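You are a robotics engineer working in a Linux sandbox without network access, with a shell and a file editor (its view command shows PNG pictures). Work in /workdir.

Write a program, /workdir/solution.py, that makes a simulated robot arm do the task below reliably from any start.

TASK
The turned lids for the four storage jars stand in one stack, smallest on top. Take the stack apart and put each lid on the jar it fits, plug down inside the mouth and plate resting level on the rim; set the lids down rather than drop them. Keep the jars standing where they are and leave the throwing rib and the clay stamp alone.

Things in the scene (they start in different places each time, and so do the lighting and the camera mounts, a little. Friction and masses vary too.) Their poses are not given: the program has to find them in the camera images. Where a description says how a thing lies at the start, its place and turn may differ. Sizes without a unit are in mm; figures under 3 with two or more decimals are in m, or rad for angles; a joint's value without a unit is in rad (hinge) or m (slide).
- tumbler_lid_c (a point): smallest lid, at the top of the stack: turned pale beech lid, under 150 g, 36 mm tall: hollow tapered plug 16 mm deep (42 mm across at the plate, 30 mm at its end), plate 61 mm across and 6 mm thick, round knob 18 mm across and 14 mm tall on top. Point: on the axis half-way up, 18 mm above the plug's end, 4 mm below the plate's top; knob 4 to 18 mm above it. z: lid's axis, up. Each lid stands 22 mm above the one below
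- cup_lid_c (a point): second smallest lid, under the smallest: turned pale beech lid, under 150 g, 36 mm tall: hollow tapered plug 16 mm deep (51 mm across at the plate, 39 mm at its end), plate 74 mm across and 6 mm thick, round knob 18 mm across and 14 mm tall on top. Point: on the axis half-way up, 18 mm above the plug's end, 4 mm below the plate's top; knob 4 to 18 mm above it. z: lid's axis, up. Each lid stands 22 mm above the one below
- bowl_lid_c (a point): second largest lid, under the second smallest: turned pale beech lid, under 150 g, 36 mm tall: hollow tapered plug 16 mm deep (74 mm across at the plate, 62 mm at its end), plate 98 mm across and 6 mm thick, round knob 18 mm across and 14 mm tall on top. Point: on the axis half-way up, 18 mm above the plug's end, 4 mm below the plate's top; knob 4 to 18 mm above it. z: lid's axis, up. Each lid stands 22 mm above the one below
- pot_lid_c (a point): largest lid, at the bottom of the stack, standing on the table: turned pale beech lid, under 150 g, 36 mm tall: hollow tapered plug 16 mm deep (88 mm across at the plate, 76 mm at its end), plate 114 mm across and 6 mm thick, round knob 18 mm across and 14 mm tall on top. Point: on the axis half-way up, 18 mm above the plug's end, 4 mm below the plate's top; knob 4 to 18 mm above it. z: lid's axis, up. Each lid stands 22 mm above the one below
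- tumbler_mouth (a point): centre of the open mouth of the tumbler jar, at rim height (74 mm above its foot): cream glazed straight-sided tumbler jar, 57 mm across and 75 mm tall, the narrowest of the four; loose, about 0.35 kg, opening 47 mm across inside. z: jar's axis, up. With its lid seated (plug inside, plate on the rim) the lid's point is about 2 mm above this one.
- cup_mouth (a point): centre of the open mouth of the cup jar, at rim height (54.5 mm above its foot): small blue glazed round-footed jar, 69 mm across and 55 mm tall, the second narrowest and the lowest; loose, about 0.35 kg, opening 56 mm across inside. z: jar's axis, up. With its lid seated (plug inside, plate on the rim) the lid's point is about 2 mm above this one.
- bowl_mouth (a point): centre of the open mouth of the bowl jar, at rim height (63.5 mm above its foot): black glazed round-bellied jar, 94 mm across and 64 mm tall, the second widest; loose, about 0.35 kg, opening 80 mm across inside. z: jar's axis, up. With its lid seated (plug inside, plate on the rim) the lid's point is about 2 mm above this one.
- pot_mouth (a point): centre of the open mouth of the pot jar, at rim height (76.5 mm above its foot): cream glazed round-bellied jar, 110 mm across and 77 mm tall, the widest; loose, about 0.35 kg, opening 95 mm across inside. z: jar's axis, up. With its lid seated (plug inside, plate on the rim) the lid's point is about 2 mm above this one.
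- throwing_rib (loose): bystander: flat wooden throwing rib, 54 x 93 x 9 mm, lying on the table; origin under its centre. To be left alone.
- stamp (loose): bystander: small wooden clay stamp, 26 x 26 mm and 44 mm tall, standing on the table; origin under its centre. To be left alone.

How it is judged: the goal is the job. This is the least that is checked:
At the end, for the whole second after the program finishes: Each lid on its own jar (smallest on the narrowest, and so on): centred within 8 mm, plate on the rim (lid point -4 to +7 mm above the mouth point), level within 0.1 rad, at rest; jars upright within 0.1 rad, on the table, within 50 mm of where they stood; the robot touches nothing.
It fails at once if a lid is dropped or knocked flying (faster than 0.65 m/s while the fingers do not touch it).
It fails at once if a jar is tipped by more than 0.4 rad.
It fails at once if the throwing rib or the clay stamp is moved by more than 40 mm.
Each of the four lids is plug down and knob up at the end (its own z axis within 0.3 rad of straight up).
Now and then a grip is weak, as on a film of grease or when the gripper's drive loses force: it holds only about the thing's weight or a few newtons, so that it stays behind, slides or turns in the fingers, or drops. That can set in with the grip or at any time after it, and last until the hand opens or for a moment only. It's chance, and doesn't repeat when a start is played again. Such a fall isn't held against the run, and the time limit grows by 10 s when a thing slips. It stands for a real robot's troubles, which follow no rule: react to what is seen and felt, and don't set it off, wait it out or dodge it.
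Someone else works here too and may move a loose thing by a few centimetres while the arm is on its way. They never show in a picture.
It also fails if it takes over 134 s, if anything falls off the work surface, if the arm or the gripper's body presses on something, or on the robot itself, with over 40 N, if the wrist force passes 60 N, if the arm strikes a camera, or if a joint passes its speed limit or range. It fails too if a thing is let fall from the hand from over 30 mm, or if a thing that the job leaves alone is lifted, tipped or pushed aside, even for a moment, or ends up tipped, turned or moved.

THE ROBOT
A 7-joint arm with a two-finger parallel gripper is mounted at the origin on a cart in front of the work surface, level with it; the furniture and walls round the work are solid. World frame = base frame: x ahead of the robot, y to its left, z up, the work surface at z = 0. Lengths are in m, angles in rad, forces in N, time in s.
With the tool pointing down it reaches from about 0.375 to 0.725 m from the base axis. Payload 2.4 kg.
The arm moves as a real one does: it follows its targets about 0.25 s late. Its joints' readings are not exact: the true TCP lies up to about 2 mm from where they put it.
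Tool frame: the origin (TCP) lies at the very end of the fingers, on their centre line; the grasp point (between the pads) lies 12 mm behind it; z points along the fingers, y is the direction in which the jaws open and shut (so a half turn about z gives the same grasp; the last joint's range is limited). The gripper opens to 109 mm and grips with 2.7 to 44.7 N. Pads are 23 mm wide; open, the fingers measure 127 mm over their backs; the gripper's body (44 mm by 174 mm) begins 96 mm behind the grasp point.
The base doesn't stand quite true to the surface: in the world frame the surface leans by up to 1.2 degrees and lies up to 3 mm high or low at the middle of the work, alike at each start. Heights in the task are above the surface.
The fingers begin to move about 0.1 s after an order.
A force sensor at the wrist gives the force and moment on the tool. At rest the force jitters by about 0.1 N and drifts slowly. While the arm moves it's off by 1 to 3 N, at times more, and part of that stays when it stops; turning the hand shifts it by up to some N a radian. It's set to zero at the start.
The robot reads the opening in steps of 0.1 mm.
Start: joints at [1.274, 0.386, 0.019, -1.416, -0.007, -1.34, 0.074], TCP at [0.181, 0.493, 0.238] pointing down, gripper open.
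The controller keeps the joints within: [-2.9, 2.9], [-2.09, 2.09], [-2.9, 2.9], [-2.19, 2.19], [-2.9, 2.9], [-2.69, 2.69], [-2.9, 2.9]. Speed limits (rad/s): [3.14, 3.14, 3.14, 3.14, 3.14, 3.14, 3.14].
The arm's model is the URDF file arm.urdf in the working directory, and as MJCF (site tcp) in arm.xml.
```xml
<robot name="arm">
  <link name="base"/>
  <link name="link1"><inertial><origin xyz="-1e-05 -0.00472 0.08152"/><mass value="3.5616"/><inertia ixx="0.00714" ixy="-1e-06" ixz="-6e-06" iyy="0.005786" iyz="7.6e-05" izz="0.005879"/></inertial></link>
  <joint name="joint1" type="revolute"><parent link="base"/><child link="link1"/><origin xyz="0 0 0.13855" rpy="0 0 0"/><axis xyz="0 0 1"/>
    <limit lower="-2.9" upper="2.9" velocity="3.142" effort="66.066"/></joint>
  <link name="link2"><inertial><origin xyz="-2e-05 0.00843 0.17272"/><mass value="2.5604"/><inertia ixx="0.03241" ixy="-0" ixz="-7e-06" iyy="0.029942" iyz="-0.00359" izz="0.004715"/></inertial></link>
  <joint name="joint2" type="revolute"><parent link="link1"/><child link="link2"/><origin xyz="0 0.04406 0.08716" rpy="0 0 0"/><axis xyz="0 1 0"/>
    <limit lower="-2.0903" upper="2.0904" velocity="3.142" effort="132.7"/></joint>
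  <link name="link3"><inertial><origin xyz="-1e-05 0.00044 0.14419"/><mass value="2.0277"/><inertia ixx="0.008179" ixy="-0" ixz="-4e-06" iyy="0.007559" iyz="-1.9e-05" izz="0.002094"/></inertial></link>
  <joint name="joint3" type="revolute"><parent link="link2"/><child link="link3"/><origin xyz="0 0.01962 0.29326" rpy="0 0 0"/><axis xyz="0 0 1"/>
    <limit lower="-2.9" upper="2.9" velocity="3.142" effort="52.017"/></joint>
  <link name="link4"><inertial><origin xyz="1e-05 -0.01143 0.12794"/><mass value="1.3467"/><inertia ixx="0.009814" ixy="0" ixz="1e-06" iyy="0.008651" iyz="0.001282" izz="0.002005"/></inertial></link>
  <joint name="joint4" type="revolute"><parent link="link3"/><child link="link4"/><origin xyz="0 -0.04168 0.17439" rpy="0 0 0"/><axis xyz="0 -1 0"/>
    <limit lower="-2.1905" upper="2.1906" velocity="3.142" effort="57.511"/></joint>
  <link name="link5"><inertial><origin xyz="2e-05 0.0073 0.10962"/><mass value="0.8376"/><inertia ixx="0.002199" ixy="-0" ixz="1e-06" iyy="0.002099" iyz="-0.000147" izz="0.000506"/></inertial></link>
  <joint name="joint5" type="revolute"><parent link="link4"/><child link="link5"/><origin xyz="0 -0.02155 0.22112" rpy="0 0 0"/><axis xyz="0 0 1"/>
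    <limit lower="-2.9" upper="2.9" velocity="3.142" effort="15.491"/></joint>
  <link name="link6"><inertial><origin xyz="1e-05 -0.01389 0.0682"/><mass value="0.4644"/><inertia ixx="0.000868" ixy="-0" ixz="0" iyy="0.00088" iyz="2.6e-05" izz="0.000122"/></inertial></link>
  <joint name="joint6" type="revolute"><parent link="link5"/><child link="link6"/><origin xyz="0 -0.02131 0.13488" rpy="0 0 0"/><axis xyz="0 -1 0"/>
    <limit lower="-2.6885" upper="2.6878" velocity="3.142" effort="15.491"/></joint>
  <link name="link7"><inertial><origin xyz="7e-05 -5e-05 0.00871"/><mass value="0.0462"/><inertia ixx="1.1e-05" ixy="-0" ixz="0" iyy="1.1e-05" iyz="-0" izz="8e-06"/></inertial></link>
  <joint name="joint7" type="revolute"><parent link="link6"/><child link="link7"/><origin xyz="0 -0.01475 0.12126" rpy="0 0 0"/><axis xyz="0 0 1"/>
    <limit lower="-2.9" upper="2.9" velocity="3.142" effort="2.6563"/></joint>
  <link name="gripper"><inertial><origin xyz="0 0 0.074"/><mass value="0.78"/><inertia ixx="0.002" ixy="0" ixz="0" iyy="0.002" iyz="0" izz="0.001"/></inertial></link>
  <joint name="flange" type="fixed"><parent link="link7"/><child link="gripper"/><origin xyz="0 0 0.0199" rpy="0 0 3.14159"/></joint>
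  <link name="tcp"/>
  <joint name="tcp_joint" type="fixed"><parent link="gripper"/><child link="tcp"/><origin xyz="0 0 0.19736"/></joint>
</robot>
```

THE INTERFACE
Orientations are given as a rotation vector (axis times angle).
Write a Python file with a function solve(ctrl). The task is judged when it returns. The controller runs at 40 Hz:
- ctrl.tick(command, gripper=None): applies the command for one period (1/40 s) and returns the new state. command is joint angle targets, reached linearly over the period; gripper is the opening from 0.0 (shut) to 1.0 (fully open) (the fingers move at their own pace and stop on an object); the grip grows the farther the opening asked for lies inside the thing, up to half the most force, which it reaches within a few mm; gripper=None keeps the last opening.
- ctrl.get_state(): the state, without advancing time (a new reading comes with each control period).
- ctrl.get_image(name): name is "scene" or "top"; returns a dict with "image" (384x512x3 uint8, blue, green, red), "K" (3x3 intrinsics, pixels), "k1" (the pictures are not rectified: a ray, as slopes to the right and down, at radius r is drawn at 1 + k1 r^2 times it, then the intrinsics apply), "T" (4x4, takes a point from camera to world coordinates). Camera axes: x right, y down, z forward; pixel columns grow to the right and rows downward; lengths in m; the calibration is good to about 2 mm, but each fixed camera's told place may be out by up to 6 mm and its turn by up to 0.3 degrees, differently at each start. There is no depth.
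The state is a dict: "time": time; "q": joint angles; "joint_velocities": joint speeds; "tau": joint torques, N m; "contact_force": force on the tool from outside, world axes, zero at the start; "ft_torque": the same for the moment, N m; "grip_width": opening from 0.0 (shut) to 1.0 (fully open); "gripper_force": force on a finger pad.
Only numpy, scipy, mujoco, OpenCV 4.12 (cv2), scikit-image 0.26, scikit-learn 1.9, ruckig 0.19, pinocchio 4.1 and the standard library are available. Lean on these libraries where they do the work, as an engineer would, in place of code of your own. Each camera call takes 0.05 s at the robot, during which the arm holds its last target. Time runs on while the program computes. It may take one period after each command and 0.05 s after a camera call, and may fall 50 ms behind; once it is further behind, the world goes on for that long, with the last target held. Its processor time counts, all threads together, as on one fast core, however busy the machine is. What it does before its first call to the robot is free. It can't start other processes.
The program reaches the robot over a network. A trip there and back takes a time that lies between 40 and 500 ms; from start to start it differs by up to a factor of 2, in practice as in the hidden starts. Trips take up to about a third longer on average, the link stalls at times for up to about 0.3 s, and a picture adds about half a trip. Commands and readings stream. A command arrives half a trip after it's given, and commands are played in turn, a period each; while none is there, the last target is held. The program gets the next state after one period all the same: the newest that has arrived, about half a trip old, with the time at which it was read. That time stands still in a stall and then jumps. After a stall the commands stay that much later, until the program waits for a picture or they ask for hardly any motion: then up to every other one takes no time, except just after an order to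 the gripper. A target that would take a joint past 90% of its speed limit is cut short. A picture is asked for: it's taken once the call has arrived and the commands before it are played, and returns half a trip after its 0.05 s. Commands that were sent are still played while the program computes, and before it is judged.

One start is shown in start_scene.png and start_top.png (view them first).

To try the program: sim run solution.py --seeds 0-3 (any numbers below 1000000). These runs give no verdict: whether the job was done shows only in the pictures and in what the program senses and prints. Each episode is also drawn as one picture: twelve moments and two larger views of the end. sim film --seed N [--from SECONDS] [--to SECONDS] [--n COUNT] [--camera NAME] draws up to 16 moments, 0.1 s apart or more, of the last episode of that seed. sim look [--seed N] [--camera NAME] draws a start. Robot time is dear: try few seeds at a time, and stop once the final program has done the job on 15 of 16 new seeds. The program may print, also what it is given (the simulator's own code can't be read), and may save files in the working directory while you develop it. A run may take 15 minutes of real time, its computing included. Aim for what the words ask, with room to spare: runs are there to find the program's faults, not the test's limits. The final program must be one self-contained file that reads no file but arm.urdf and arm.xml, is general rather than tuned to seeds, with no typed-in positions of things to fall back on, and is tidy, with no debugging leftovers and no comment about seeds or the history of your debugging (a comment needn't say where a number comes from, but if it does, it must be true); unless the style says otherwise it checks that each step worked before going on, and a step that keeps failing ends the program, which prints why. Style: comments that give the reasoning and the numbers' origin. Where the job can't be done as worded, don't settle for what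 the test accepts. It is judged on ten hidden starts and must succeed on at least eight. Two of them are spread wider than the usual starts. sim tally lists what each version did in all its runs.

View /workdir/start_scene.png

View /workdir/start_top.png

```bash
cd /workdir; ls -la; cat arm.xml; sim --help; nproc
```

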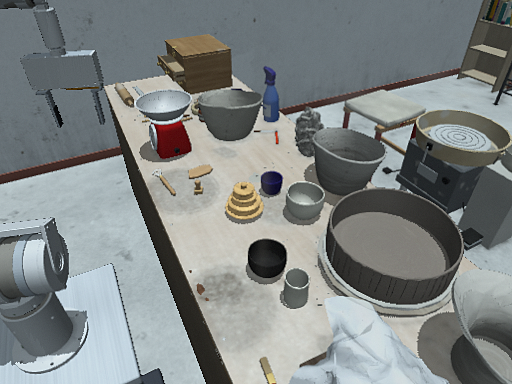

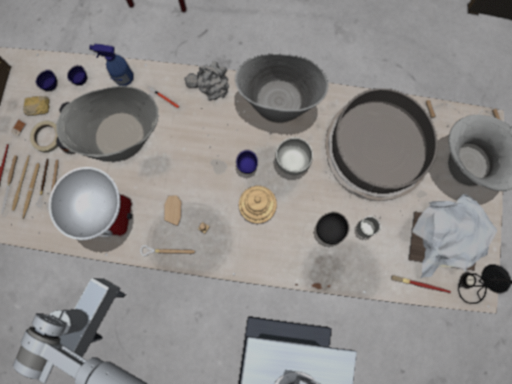

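```text
total 576
drwxr-xr-x  3 agent agent   4096 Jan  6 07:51 .
drwxr-xr-x 23 root  root    4096 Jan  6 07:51 ..
-rw-r--r--  1 agent agent   3473 Jan  1  1970 arm.urdf
-rw-r--r--  1 agent agent   2414 Jan  1  1970 arm.xml
drwxr-xr-x  2 agent agent   4096 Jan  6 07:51 pics
-rw-r--r--  1 agent agent 323401 Jan  1  1970 start_scene.png
-rw-r--r--  1 agent agent 244262 Jan  1  1970 start_top.png
<mujoco model="arm">
  <compiler angle="radian" eulerseq="XYZ"/>
  <worldbody>
    <body name="link1" pos="0 0 0.13855" euler="0 0 0">
      <joint name="joint1" axis="0 0 1" range="-2.9 2.9" armature="0.329"/>
      <inertial pos="-1e-05 -0.00472 0.08152" mass="3.5616" fullinertia="0.00714 0.005786 0.005879 -1e-06 -6e-06 7.6e-05"/>
      <body name="link2" pos="0 0.04406 0.08716" euler="0 0 0">
        <joint name="joint2" axis="0 1 0" range="-2.0903 2.0904" armature="0.619"/>
        <inertial pos="-2e-05 0.00843 0.17272" mass="2.5604" fullinertia="0.03241 0.029942 0.004715 -0 -7e-06 -0.00359"/>
        <body name="link3" pos="0 0.01962 0.29326" euler="0 0 0">
          <joint name="joint3" axis="0 0 1" range="-2.9 2.9" armature="0.122"/>
          <inertial pos="-1e-05 0.00044 0.14419" mass="2.0277" fullinertia="0.008179 0.007559 0.002094 -0 -4e-06 -1.9e-05"/>
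          <body name="link4" pos="0 -0.04168 0.17439" euler="0 0 0">
            <joint name="joint4" axis="0 -1 0" range="-2.1905 2.1906" armature="0.129"/>
            <inertial pos="1e-05 -0.01143 0.12794" mass="1.3467" fullinertia="0.009814 0.008651 0.002005 0 1e-06 0.001282"/>
            <body name="link5" pos="0 -0.02155 0.22112" euler="0 0 0">
              <joint name="joint5" axis="0 0 1" range="-2.9 2.9" armature="0.0229"/>
              <inertial pos="2e-05 0.0073 0.10962" mass="0.8376" fullinertia="0.002199 0.002099 0.000506 -0 1e-06 -0.000147"/>
              <body name="link6" pos="0 -0.02131 0.13488" euler="0 0 0">
                <joint name="joint6" axis="0 -1 0" range="-2.6885 2.6878" armature="0.0224"/>
                <inertial pos="1e-05 -0.01389 0.0682" mass="0.4644" fullinertia="0.000868 0.00088 0.000122 -0 0 2.6e-05"/>
                <body name="link7" pos="0 -0.01475 0.12126" euler="0 0 0">
                  <joint name="joint7" axis="0 0 1" range="-2.9 2.9" armature="0.00255"/>
                  <inertial pos="7e-05 -5e-05 0.00871" mass="0.0462" fullinertia="1.1e-05 1.1e-05 8e-06 -0 0 -0"/>
                  <body name="gripper" pos="0 0 0.0199" euler="0 0 3.14159">
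                    <inertial pos="0 0 0.074" mass="0.78" diaginertia="0.002 0.002 0.001"/>
                    <site name="tcp" pos="0 0 0.19736"/>
                  </body>
                </body>
              </body>
            </body>
          </body>
        </body>
      </body>
    </body>
  </worldbody>
</mujoco>usage: sim [-h] {run,look,film,tally} ...

positional arguments:
  {run,look,film,tally}

options:
  -h, --help            show this help message and exit
4
```

```bash
cd /workdir; sim run --help; sim look --help; sim film --help; mkdir -p dev data; cat > dev/grab.py <<'E'
import numpy as np, pickle, time, os
def solve(ctrl):
    s=ctrl.get_state(); print(s)
    out={}
    for n in ("top","scene"):
        out[n]=[ctrl.get_image(n) for _ in range(3)]
        print(ctrl.get_state()["time"])
        print(n,out[n][0]["K"],out[n][0]["k1"],out[n][0]["T"],out[n][0].keys())
    k=len(os.listdir("/workdir/data"))
    pickle.dump(out,open("/workdir/data/g_%d.pkl"%int(abs(out["top"][0]["T"][0,3])*1e6),"wb"))
E
sim run dev/grab.py --seeds 0-1; ls data pics
```

```text
usage: sim run [-h] [--seeds SEEDS] [--film] program

positional arguments:
  program

options:
  -h, --help     show this help message and exit
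  --seeds SEEDS
  --film
usage: sim look [-h] [--seed SEED] [--camera CAMERA]

options:
  -h, --help       show this help message and exit
  --seed SEED
  --camera CAMERA
usage: sim film [-h] [--seed SEED] [--from START] [--to STOP] [--n N]
                [--camera CAMERA]

options:
  -h, --help       show this help message and exit
  --seed SEED
  --from START
  --to STOP
  --n N
  --camera CAMERA
seed 0: ran (2.04 s)
  peaks (forces smoothed over 0.04 s; joint_speed as a share of its limit): {'wrist_N': 0.07, 'joint_speed': 0.0}
  printed:
    {'time': 0.0, 'q': array([ 1.27160321,  0.38572872,  0.02196807, -1.41637269, -0.00468857,
           -1.34068949,  0.07536033]), 'joint_velocities': array([-0.00287668, -0.00146025, -0.00293526,  0.00086951,  0.00110285,
            0.00254161, -0.000151  ]), 'tau': array([  0.32243344, -24.01192271,  -0.82632602,  10.42813572,
            -0.39353795,  -0.02867811,   0.06840183]), 'contact_force': array([0., 0., 0.]), 'ft_torque': array([-0.00404428, -0.00261599, -0.00608325]), 'gripper_force': 0.0, 'grip_width': 0.9996694214876034}
    0.3583
    top [[465.16346833   0.         259.63925046]
     [  0.         465.16346833 192.78962819]
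     [  0.           0.           1.        ]] -0.15396970208787014 [[ 0.00248738 -0.98103898  0.19379454  0.29925461]
     [-0.99994194 -0.00447189 -0.00980352  0.19673294]
     [ 0.01048427 -0.19375891 -0.98099315  1.36718423]
     [ 0.          0.          0.          1.        ]] dict_keys(['image', 'K', 'k1', 'T'])
    0.7167
    scene [[357.66041764   0.         255.17258078]
     [  0.         357.66041764 188.83838958]
     [  0.           0.           1.        ]] -0.019483516056348404 [[ 0.90567616 -0.26382234  0.33188623  0.20250625]
     [-0.42390463 -0.54972169  0.71979922 -0.54902279]
     [-0.00745405 -0.79259311 -0.60970534  0.67415865]
     [ 0.          0.          0.          1.        ]] dict_keys(['image', 'K', 'k1', 'T'])
seed 1: ran (1.98 s)
  peaks (forces smoothed over 0.04 s; joint_speed as a share of its limit): {'wrist_N': 0.07, 'joint_speed': 0.0}
  printed:
    {'time': 0.0, 'q': array([ 1.27161904,  0.38574323,  0.02194599, -1.41638845, -0.0046841 ,
           -1.34064761,  0.07532903]), 'joint_velocities': array([-0.00246182, -0.00040664,  0.00247749,  0.00332384,  0.00145897,
            0.00038812,  0.0006618 ]), 'tau': array([ 3.31155691e-01, -2.39470209e+01, -7.95125334e-01,  1.05053941e+01,
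           -3.35724218e-01, -3.75125396e-03,  6.73856408e-02]), 'contact_force': array([0., 0., 0.]), 'ft_torque': array([ 0.00600301, -0.0137346 ,  0.00406352]), 'gripper_force': 0.0, 'grip_width': 0.9996694214876034}
    0.3333
    top [[465.16346833   0.         259.63925046]
     [  0.         465.16346833 192.78962819]
     [  0.           0.           1.        ]] -0.15396970208787014 [[-0.01922618 -0.98531661  0.16965122  0.29910551]
     [-0.99974817  0.01698185 -0.01467032  0.18600618]
     [ 0.01157392 -0.16989055 -0.98539497  1.36278456]
     [ 0.          0.          0.          1.        ]] dict_keys(['image', 'K', 'k1', 'T'])
    0.6667
    scene [[357.66041764   0.         255.17258078]
     [  0.         357.66041764 188.83838958]
     [  0.           0.           1.        ]] -0.019483516056348404 [[ 0.90417222 -0.24750618  0.34815698  0.21863146]
     [-0.42683947 -0.55544925  0.7136415  -0.53061572]
     [ 0.01675285 -0.79386196 -0.60786719  0.67694947]
     [ 0.          0.          0.          1.        ]] dict_keys(['image', 'K', 'k1', 'T'])
2 run
data:
g_299105.pkl
g_299254.pkl

pics:
```

```bash
cd /workdir; cat > dev/grab.py <<'E'
import numpy as np, pickle, time, os
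def solve(ctrl):
    out={}
    for n in ("top","scene"):
        out[n]=[ctrl.get_image(n) for _ in range(2)]
    f="/workdir/data/g_%d.pkl"%int(abs(out["top"][0]["T"][0,3])*1e6)
    print(f, ctrl.get_state()["time"])
    pickle.dump(out,open(f,"wb"))
E
sim run dev/grab.py --seeds 2-11 | grep -v peaks > dev/log; cat dev/log; mv data/g_299254.pkl data/s0.pkl; mv data/g_299105.pkl data/s1.pkl
i=2; for f in $(grep -o '/workdir/data/g_[0-9]*.pkl' dev/log); do mv $f data/s$i.pkl; i=$((i+1)); done
cat > dev/sheet.py <<'E'
import pickle,cv2,numpy as np
for n in("top","scene"):
    ims=[pickle.load(open(f"data/s{i}.pkl","rb"))[n][0]["image"] for i in range(12)]
    ims=[cv2.resize(im[70:310,110:430] if n=="top" else im[110:350,110:430],None,fx=1.6,fy=1.6,interpolation=cv2.INTER_CUBIC) for im in ims]
    cv2.imwrite(f"dev/{n}.png",np.vstack([np.hstack(ims[i:i+3]) for i in (0,3,6,9)]))
E
python3 dev/sheet.py
```

View /workdir/dev/top.png

View /workdir/dev/scene.png

```text
seed 2: ran (1.88 s)
  printed:
    /workdir/data/g_284893.pkl 0.55
seed 3: ran (1.81 s)
  printed:
    /workdir/data/g_300227.pkl 0.4833
seed 4: ran (1.78 s)
  printed:
    /workdir/data/g_301352.pkl 0.4583
seed 5: ran (1.81 s)
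  printed:
    /workdir/data/g_275270.pkl 0.4833
seed 6: ran (1.75 s)
  printed:
    /workdir/data/g_283033.pkl 0.4333
seed 7: ran (1.81 s)
  printed:
    /workdir/data/g_300481.pkl 0.4833
seed 8: ran (1.78 s)
  printed:
    /workdir/data/g_274279.pkl 0.4667
seed 9: ran (1.78 s)
  printed:
    /workdir/data/g_272918.pkl 0.4583
seed 10: ran (1.81 s, 0.06 s of it while the program computed)
  printed:
    /workdir/data/g_287817.pkl 0.4333
seed 11: ran (1.82 s)
  printed:
    /workdir/data/g_276670.pkl 0.5
10 run
```

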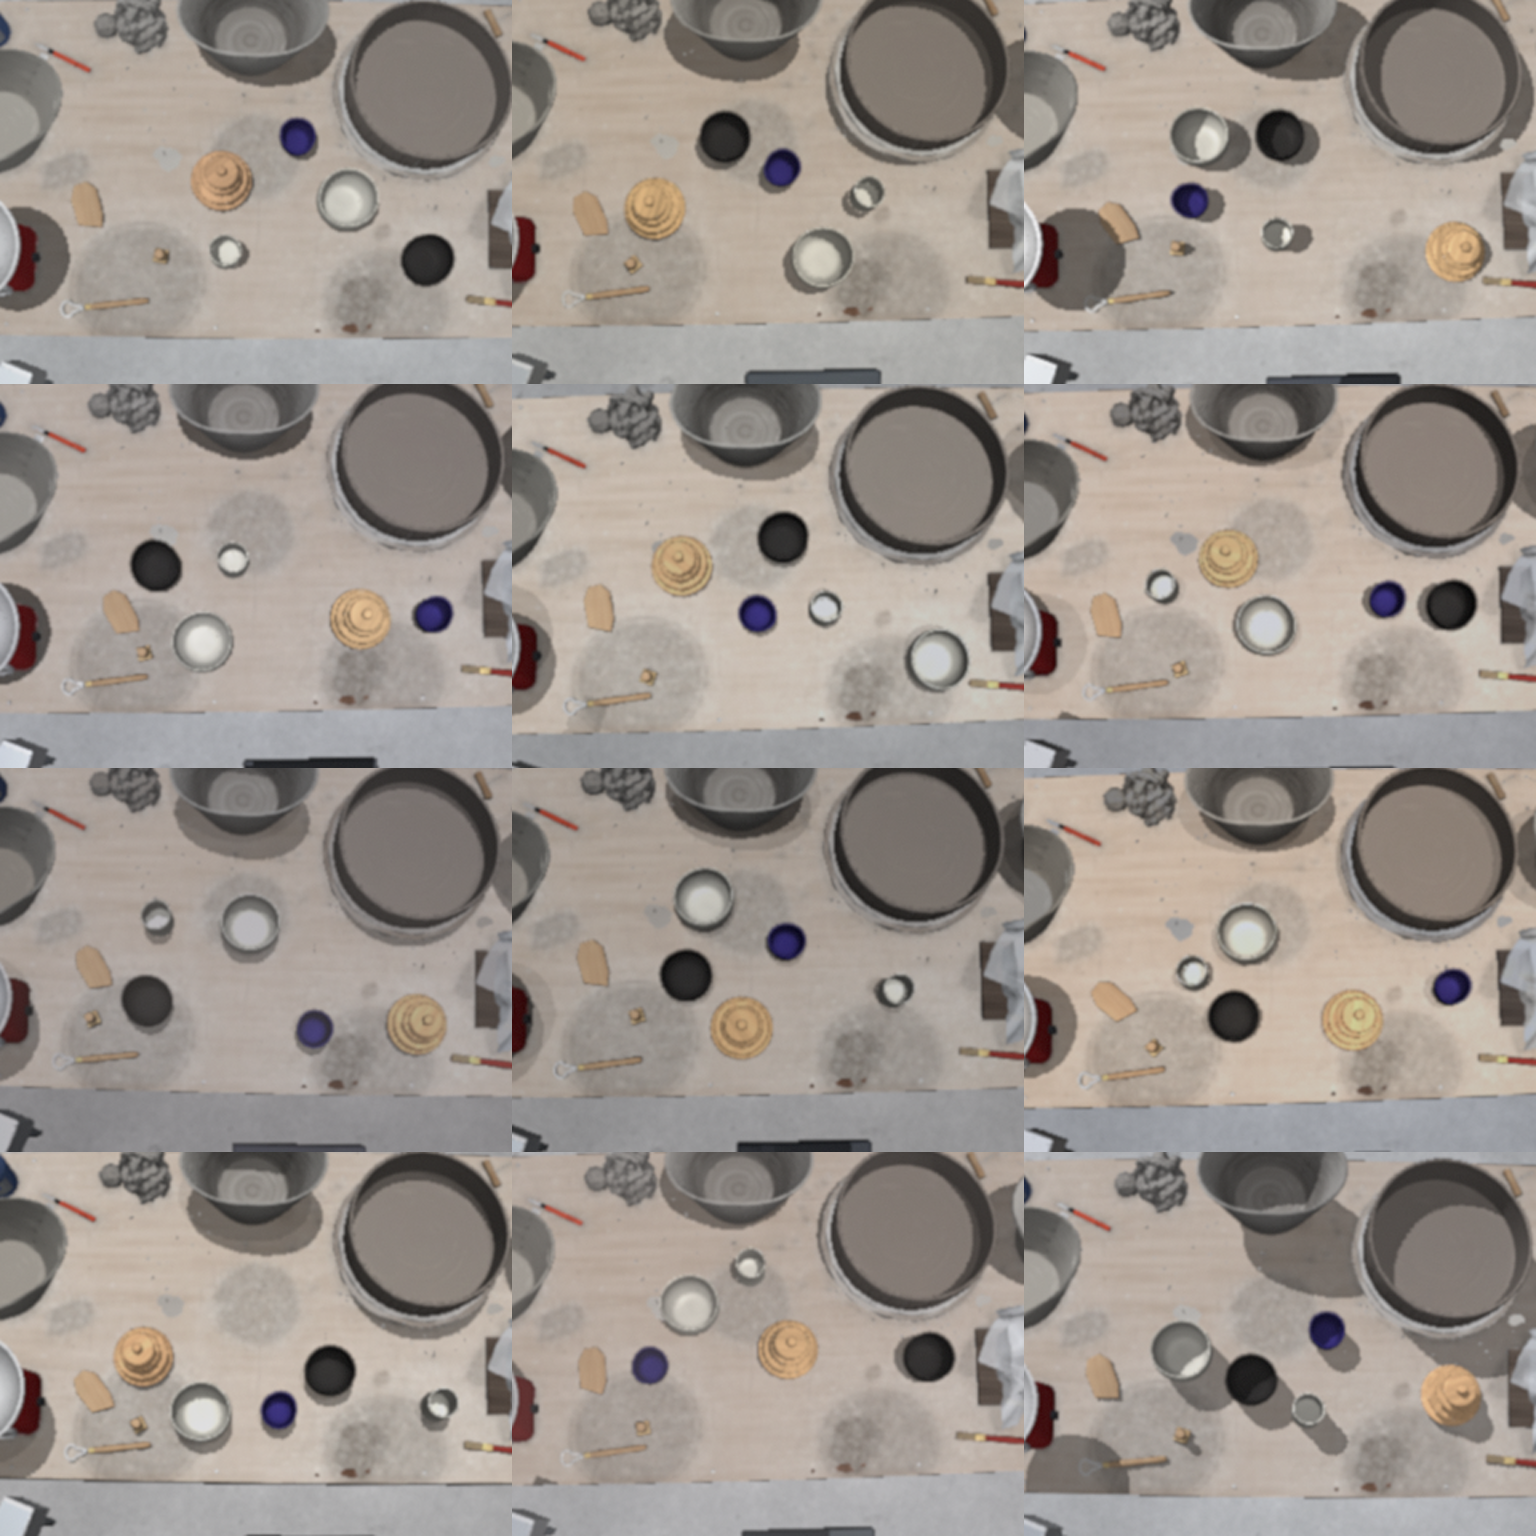

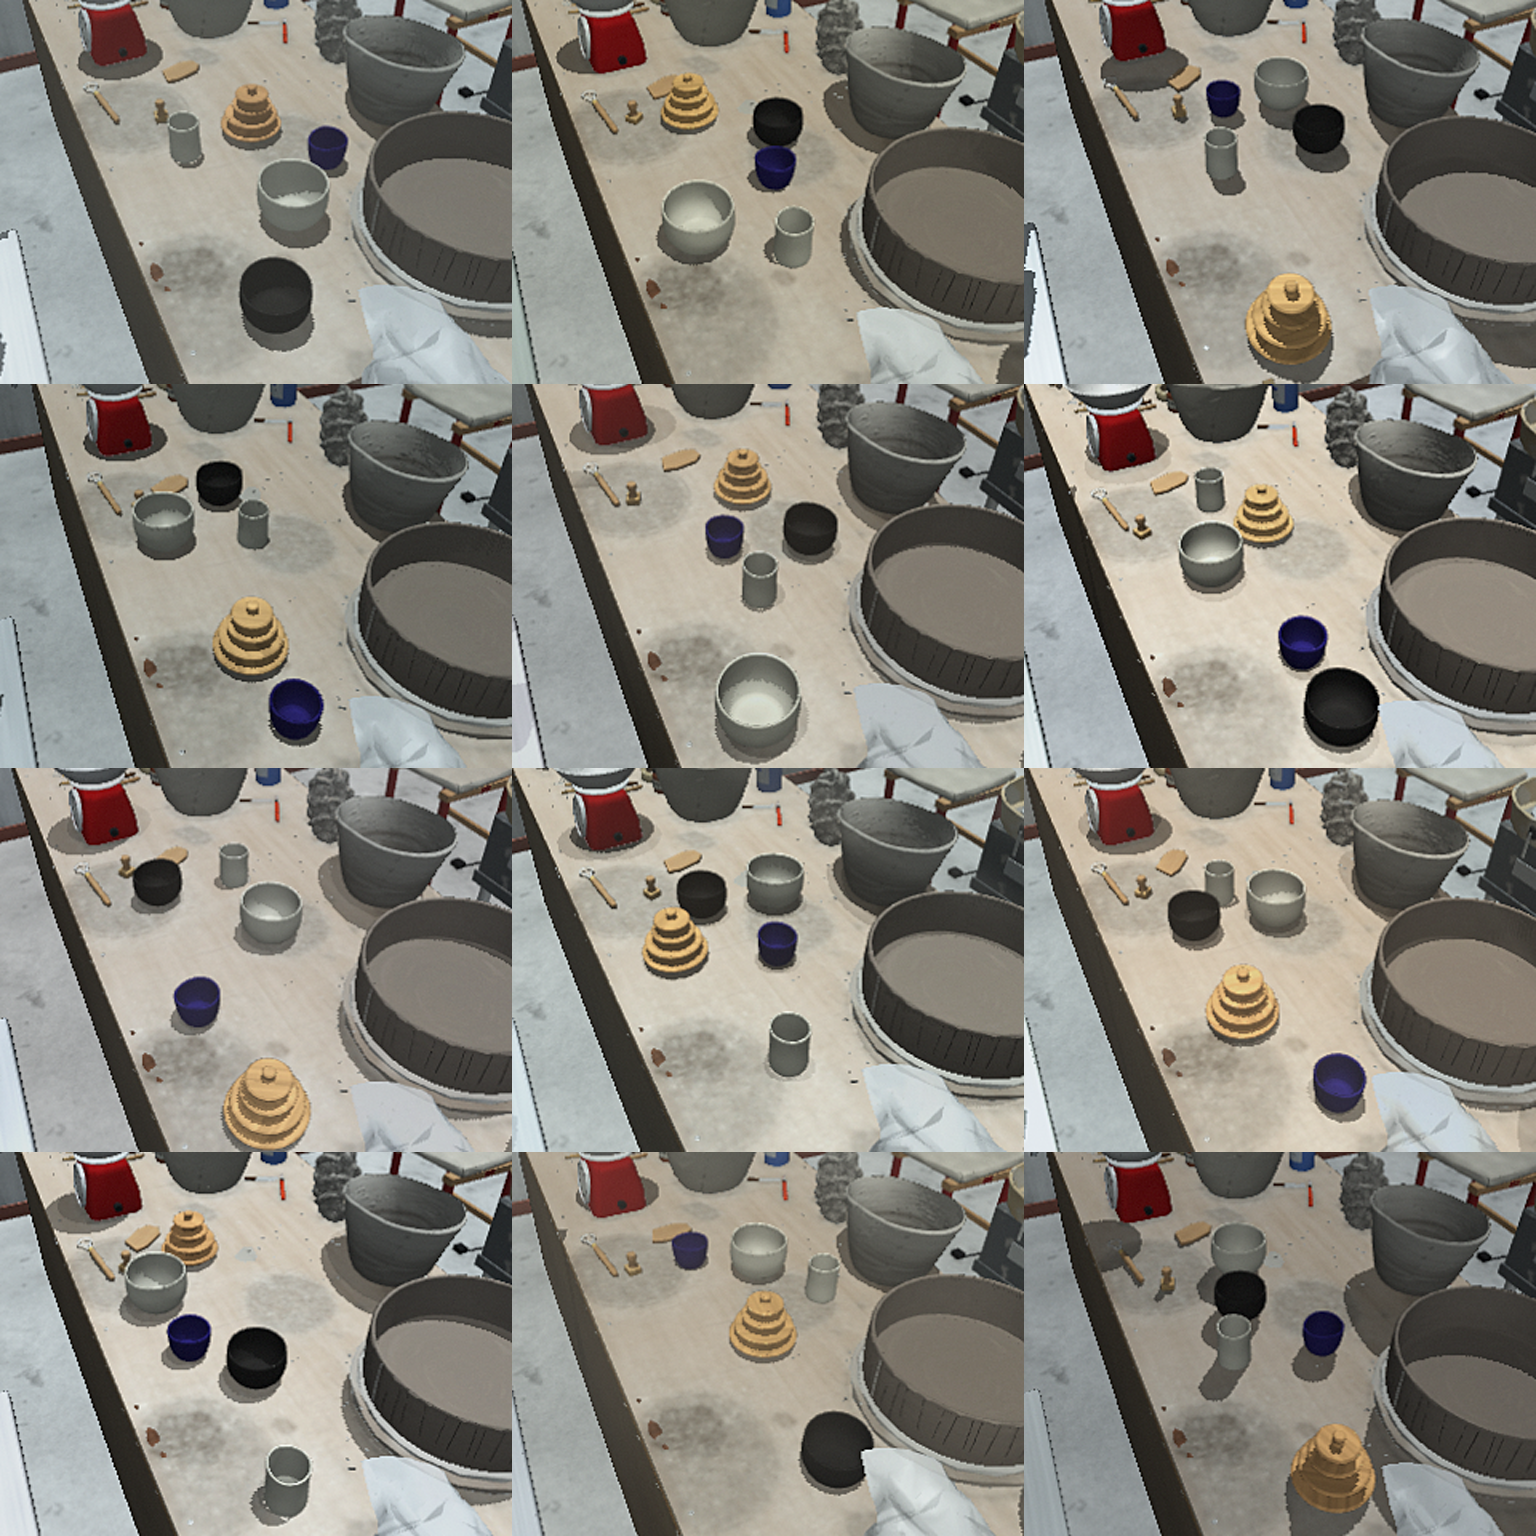

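```bash
cd /workdir; cat > dev/z.py <<'E'
import pickle,cv2,numpy as np
o=[]
for i in (0,4):
    d=pickle.load(open(f"data/s{i}.pkl","rb"))
    a=d["scene"][0]["image"][150:345,200:345]; b=d["top"][0]["image"][135:265,195:405]
    print(np.std(d["scene"][0]["image"].astype(float)-d["scene"][1]["image"]),np.std(d["top"][0]["image"].astype(float)-d["top"][1]["image"]))
    o.append(cv2.resize(a,None,fx=6,fy=6,interpolation=cv2.INTER_NEAREST))
cv2.imwrite("dev/a.png",np.hstack(o))
cv2.imwrite("dev/b.png",cv2.resize(b,None,fx=7,fy=7,interpolation=cv2.INTER_NEAREST))
E
python3 dev/z.py
```

View /workdir/dev/a.png

View /workdir/dev/b.png

```text
1.7686251017207009 0.9280502254607114
1.7952516213275387 0.9495596641819155
```

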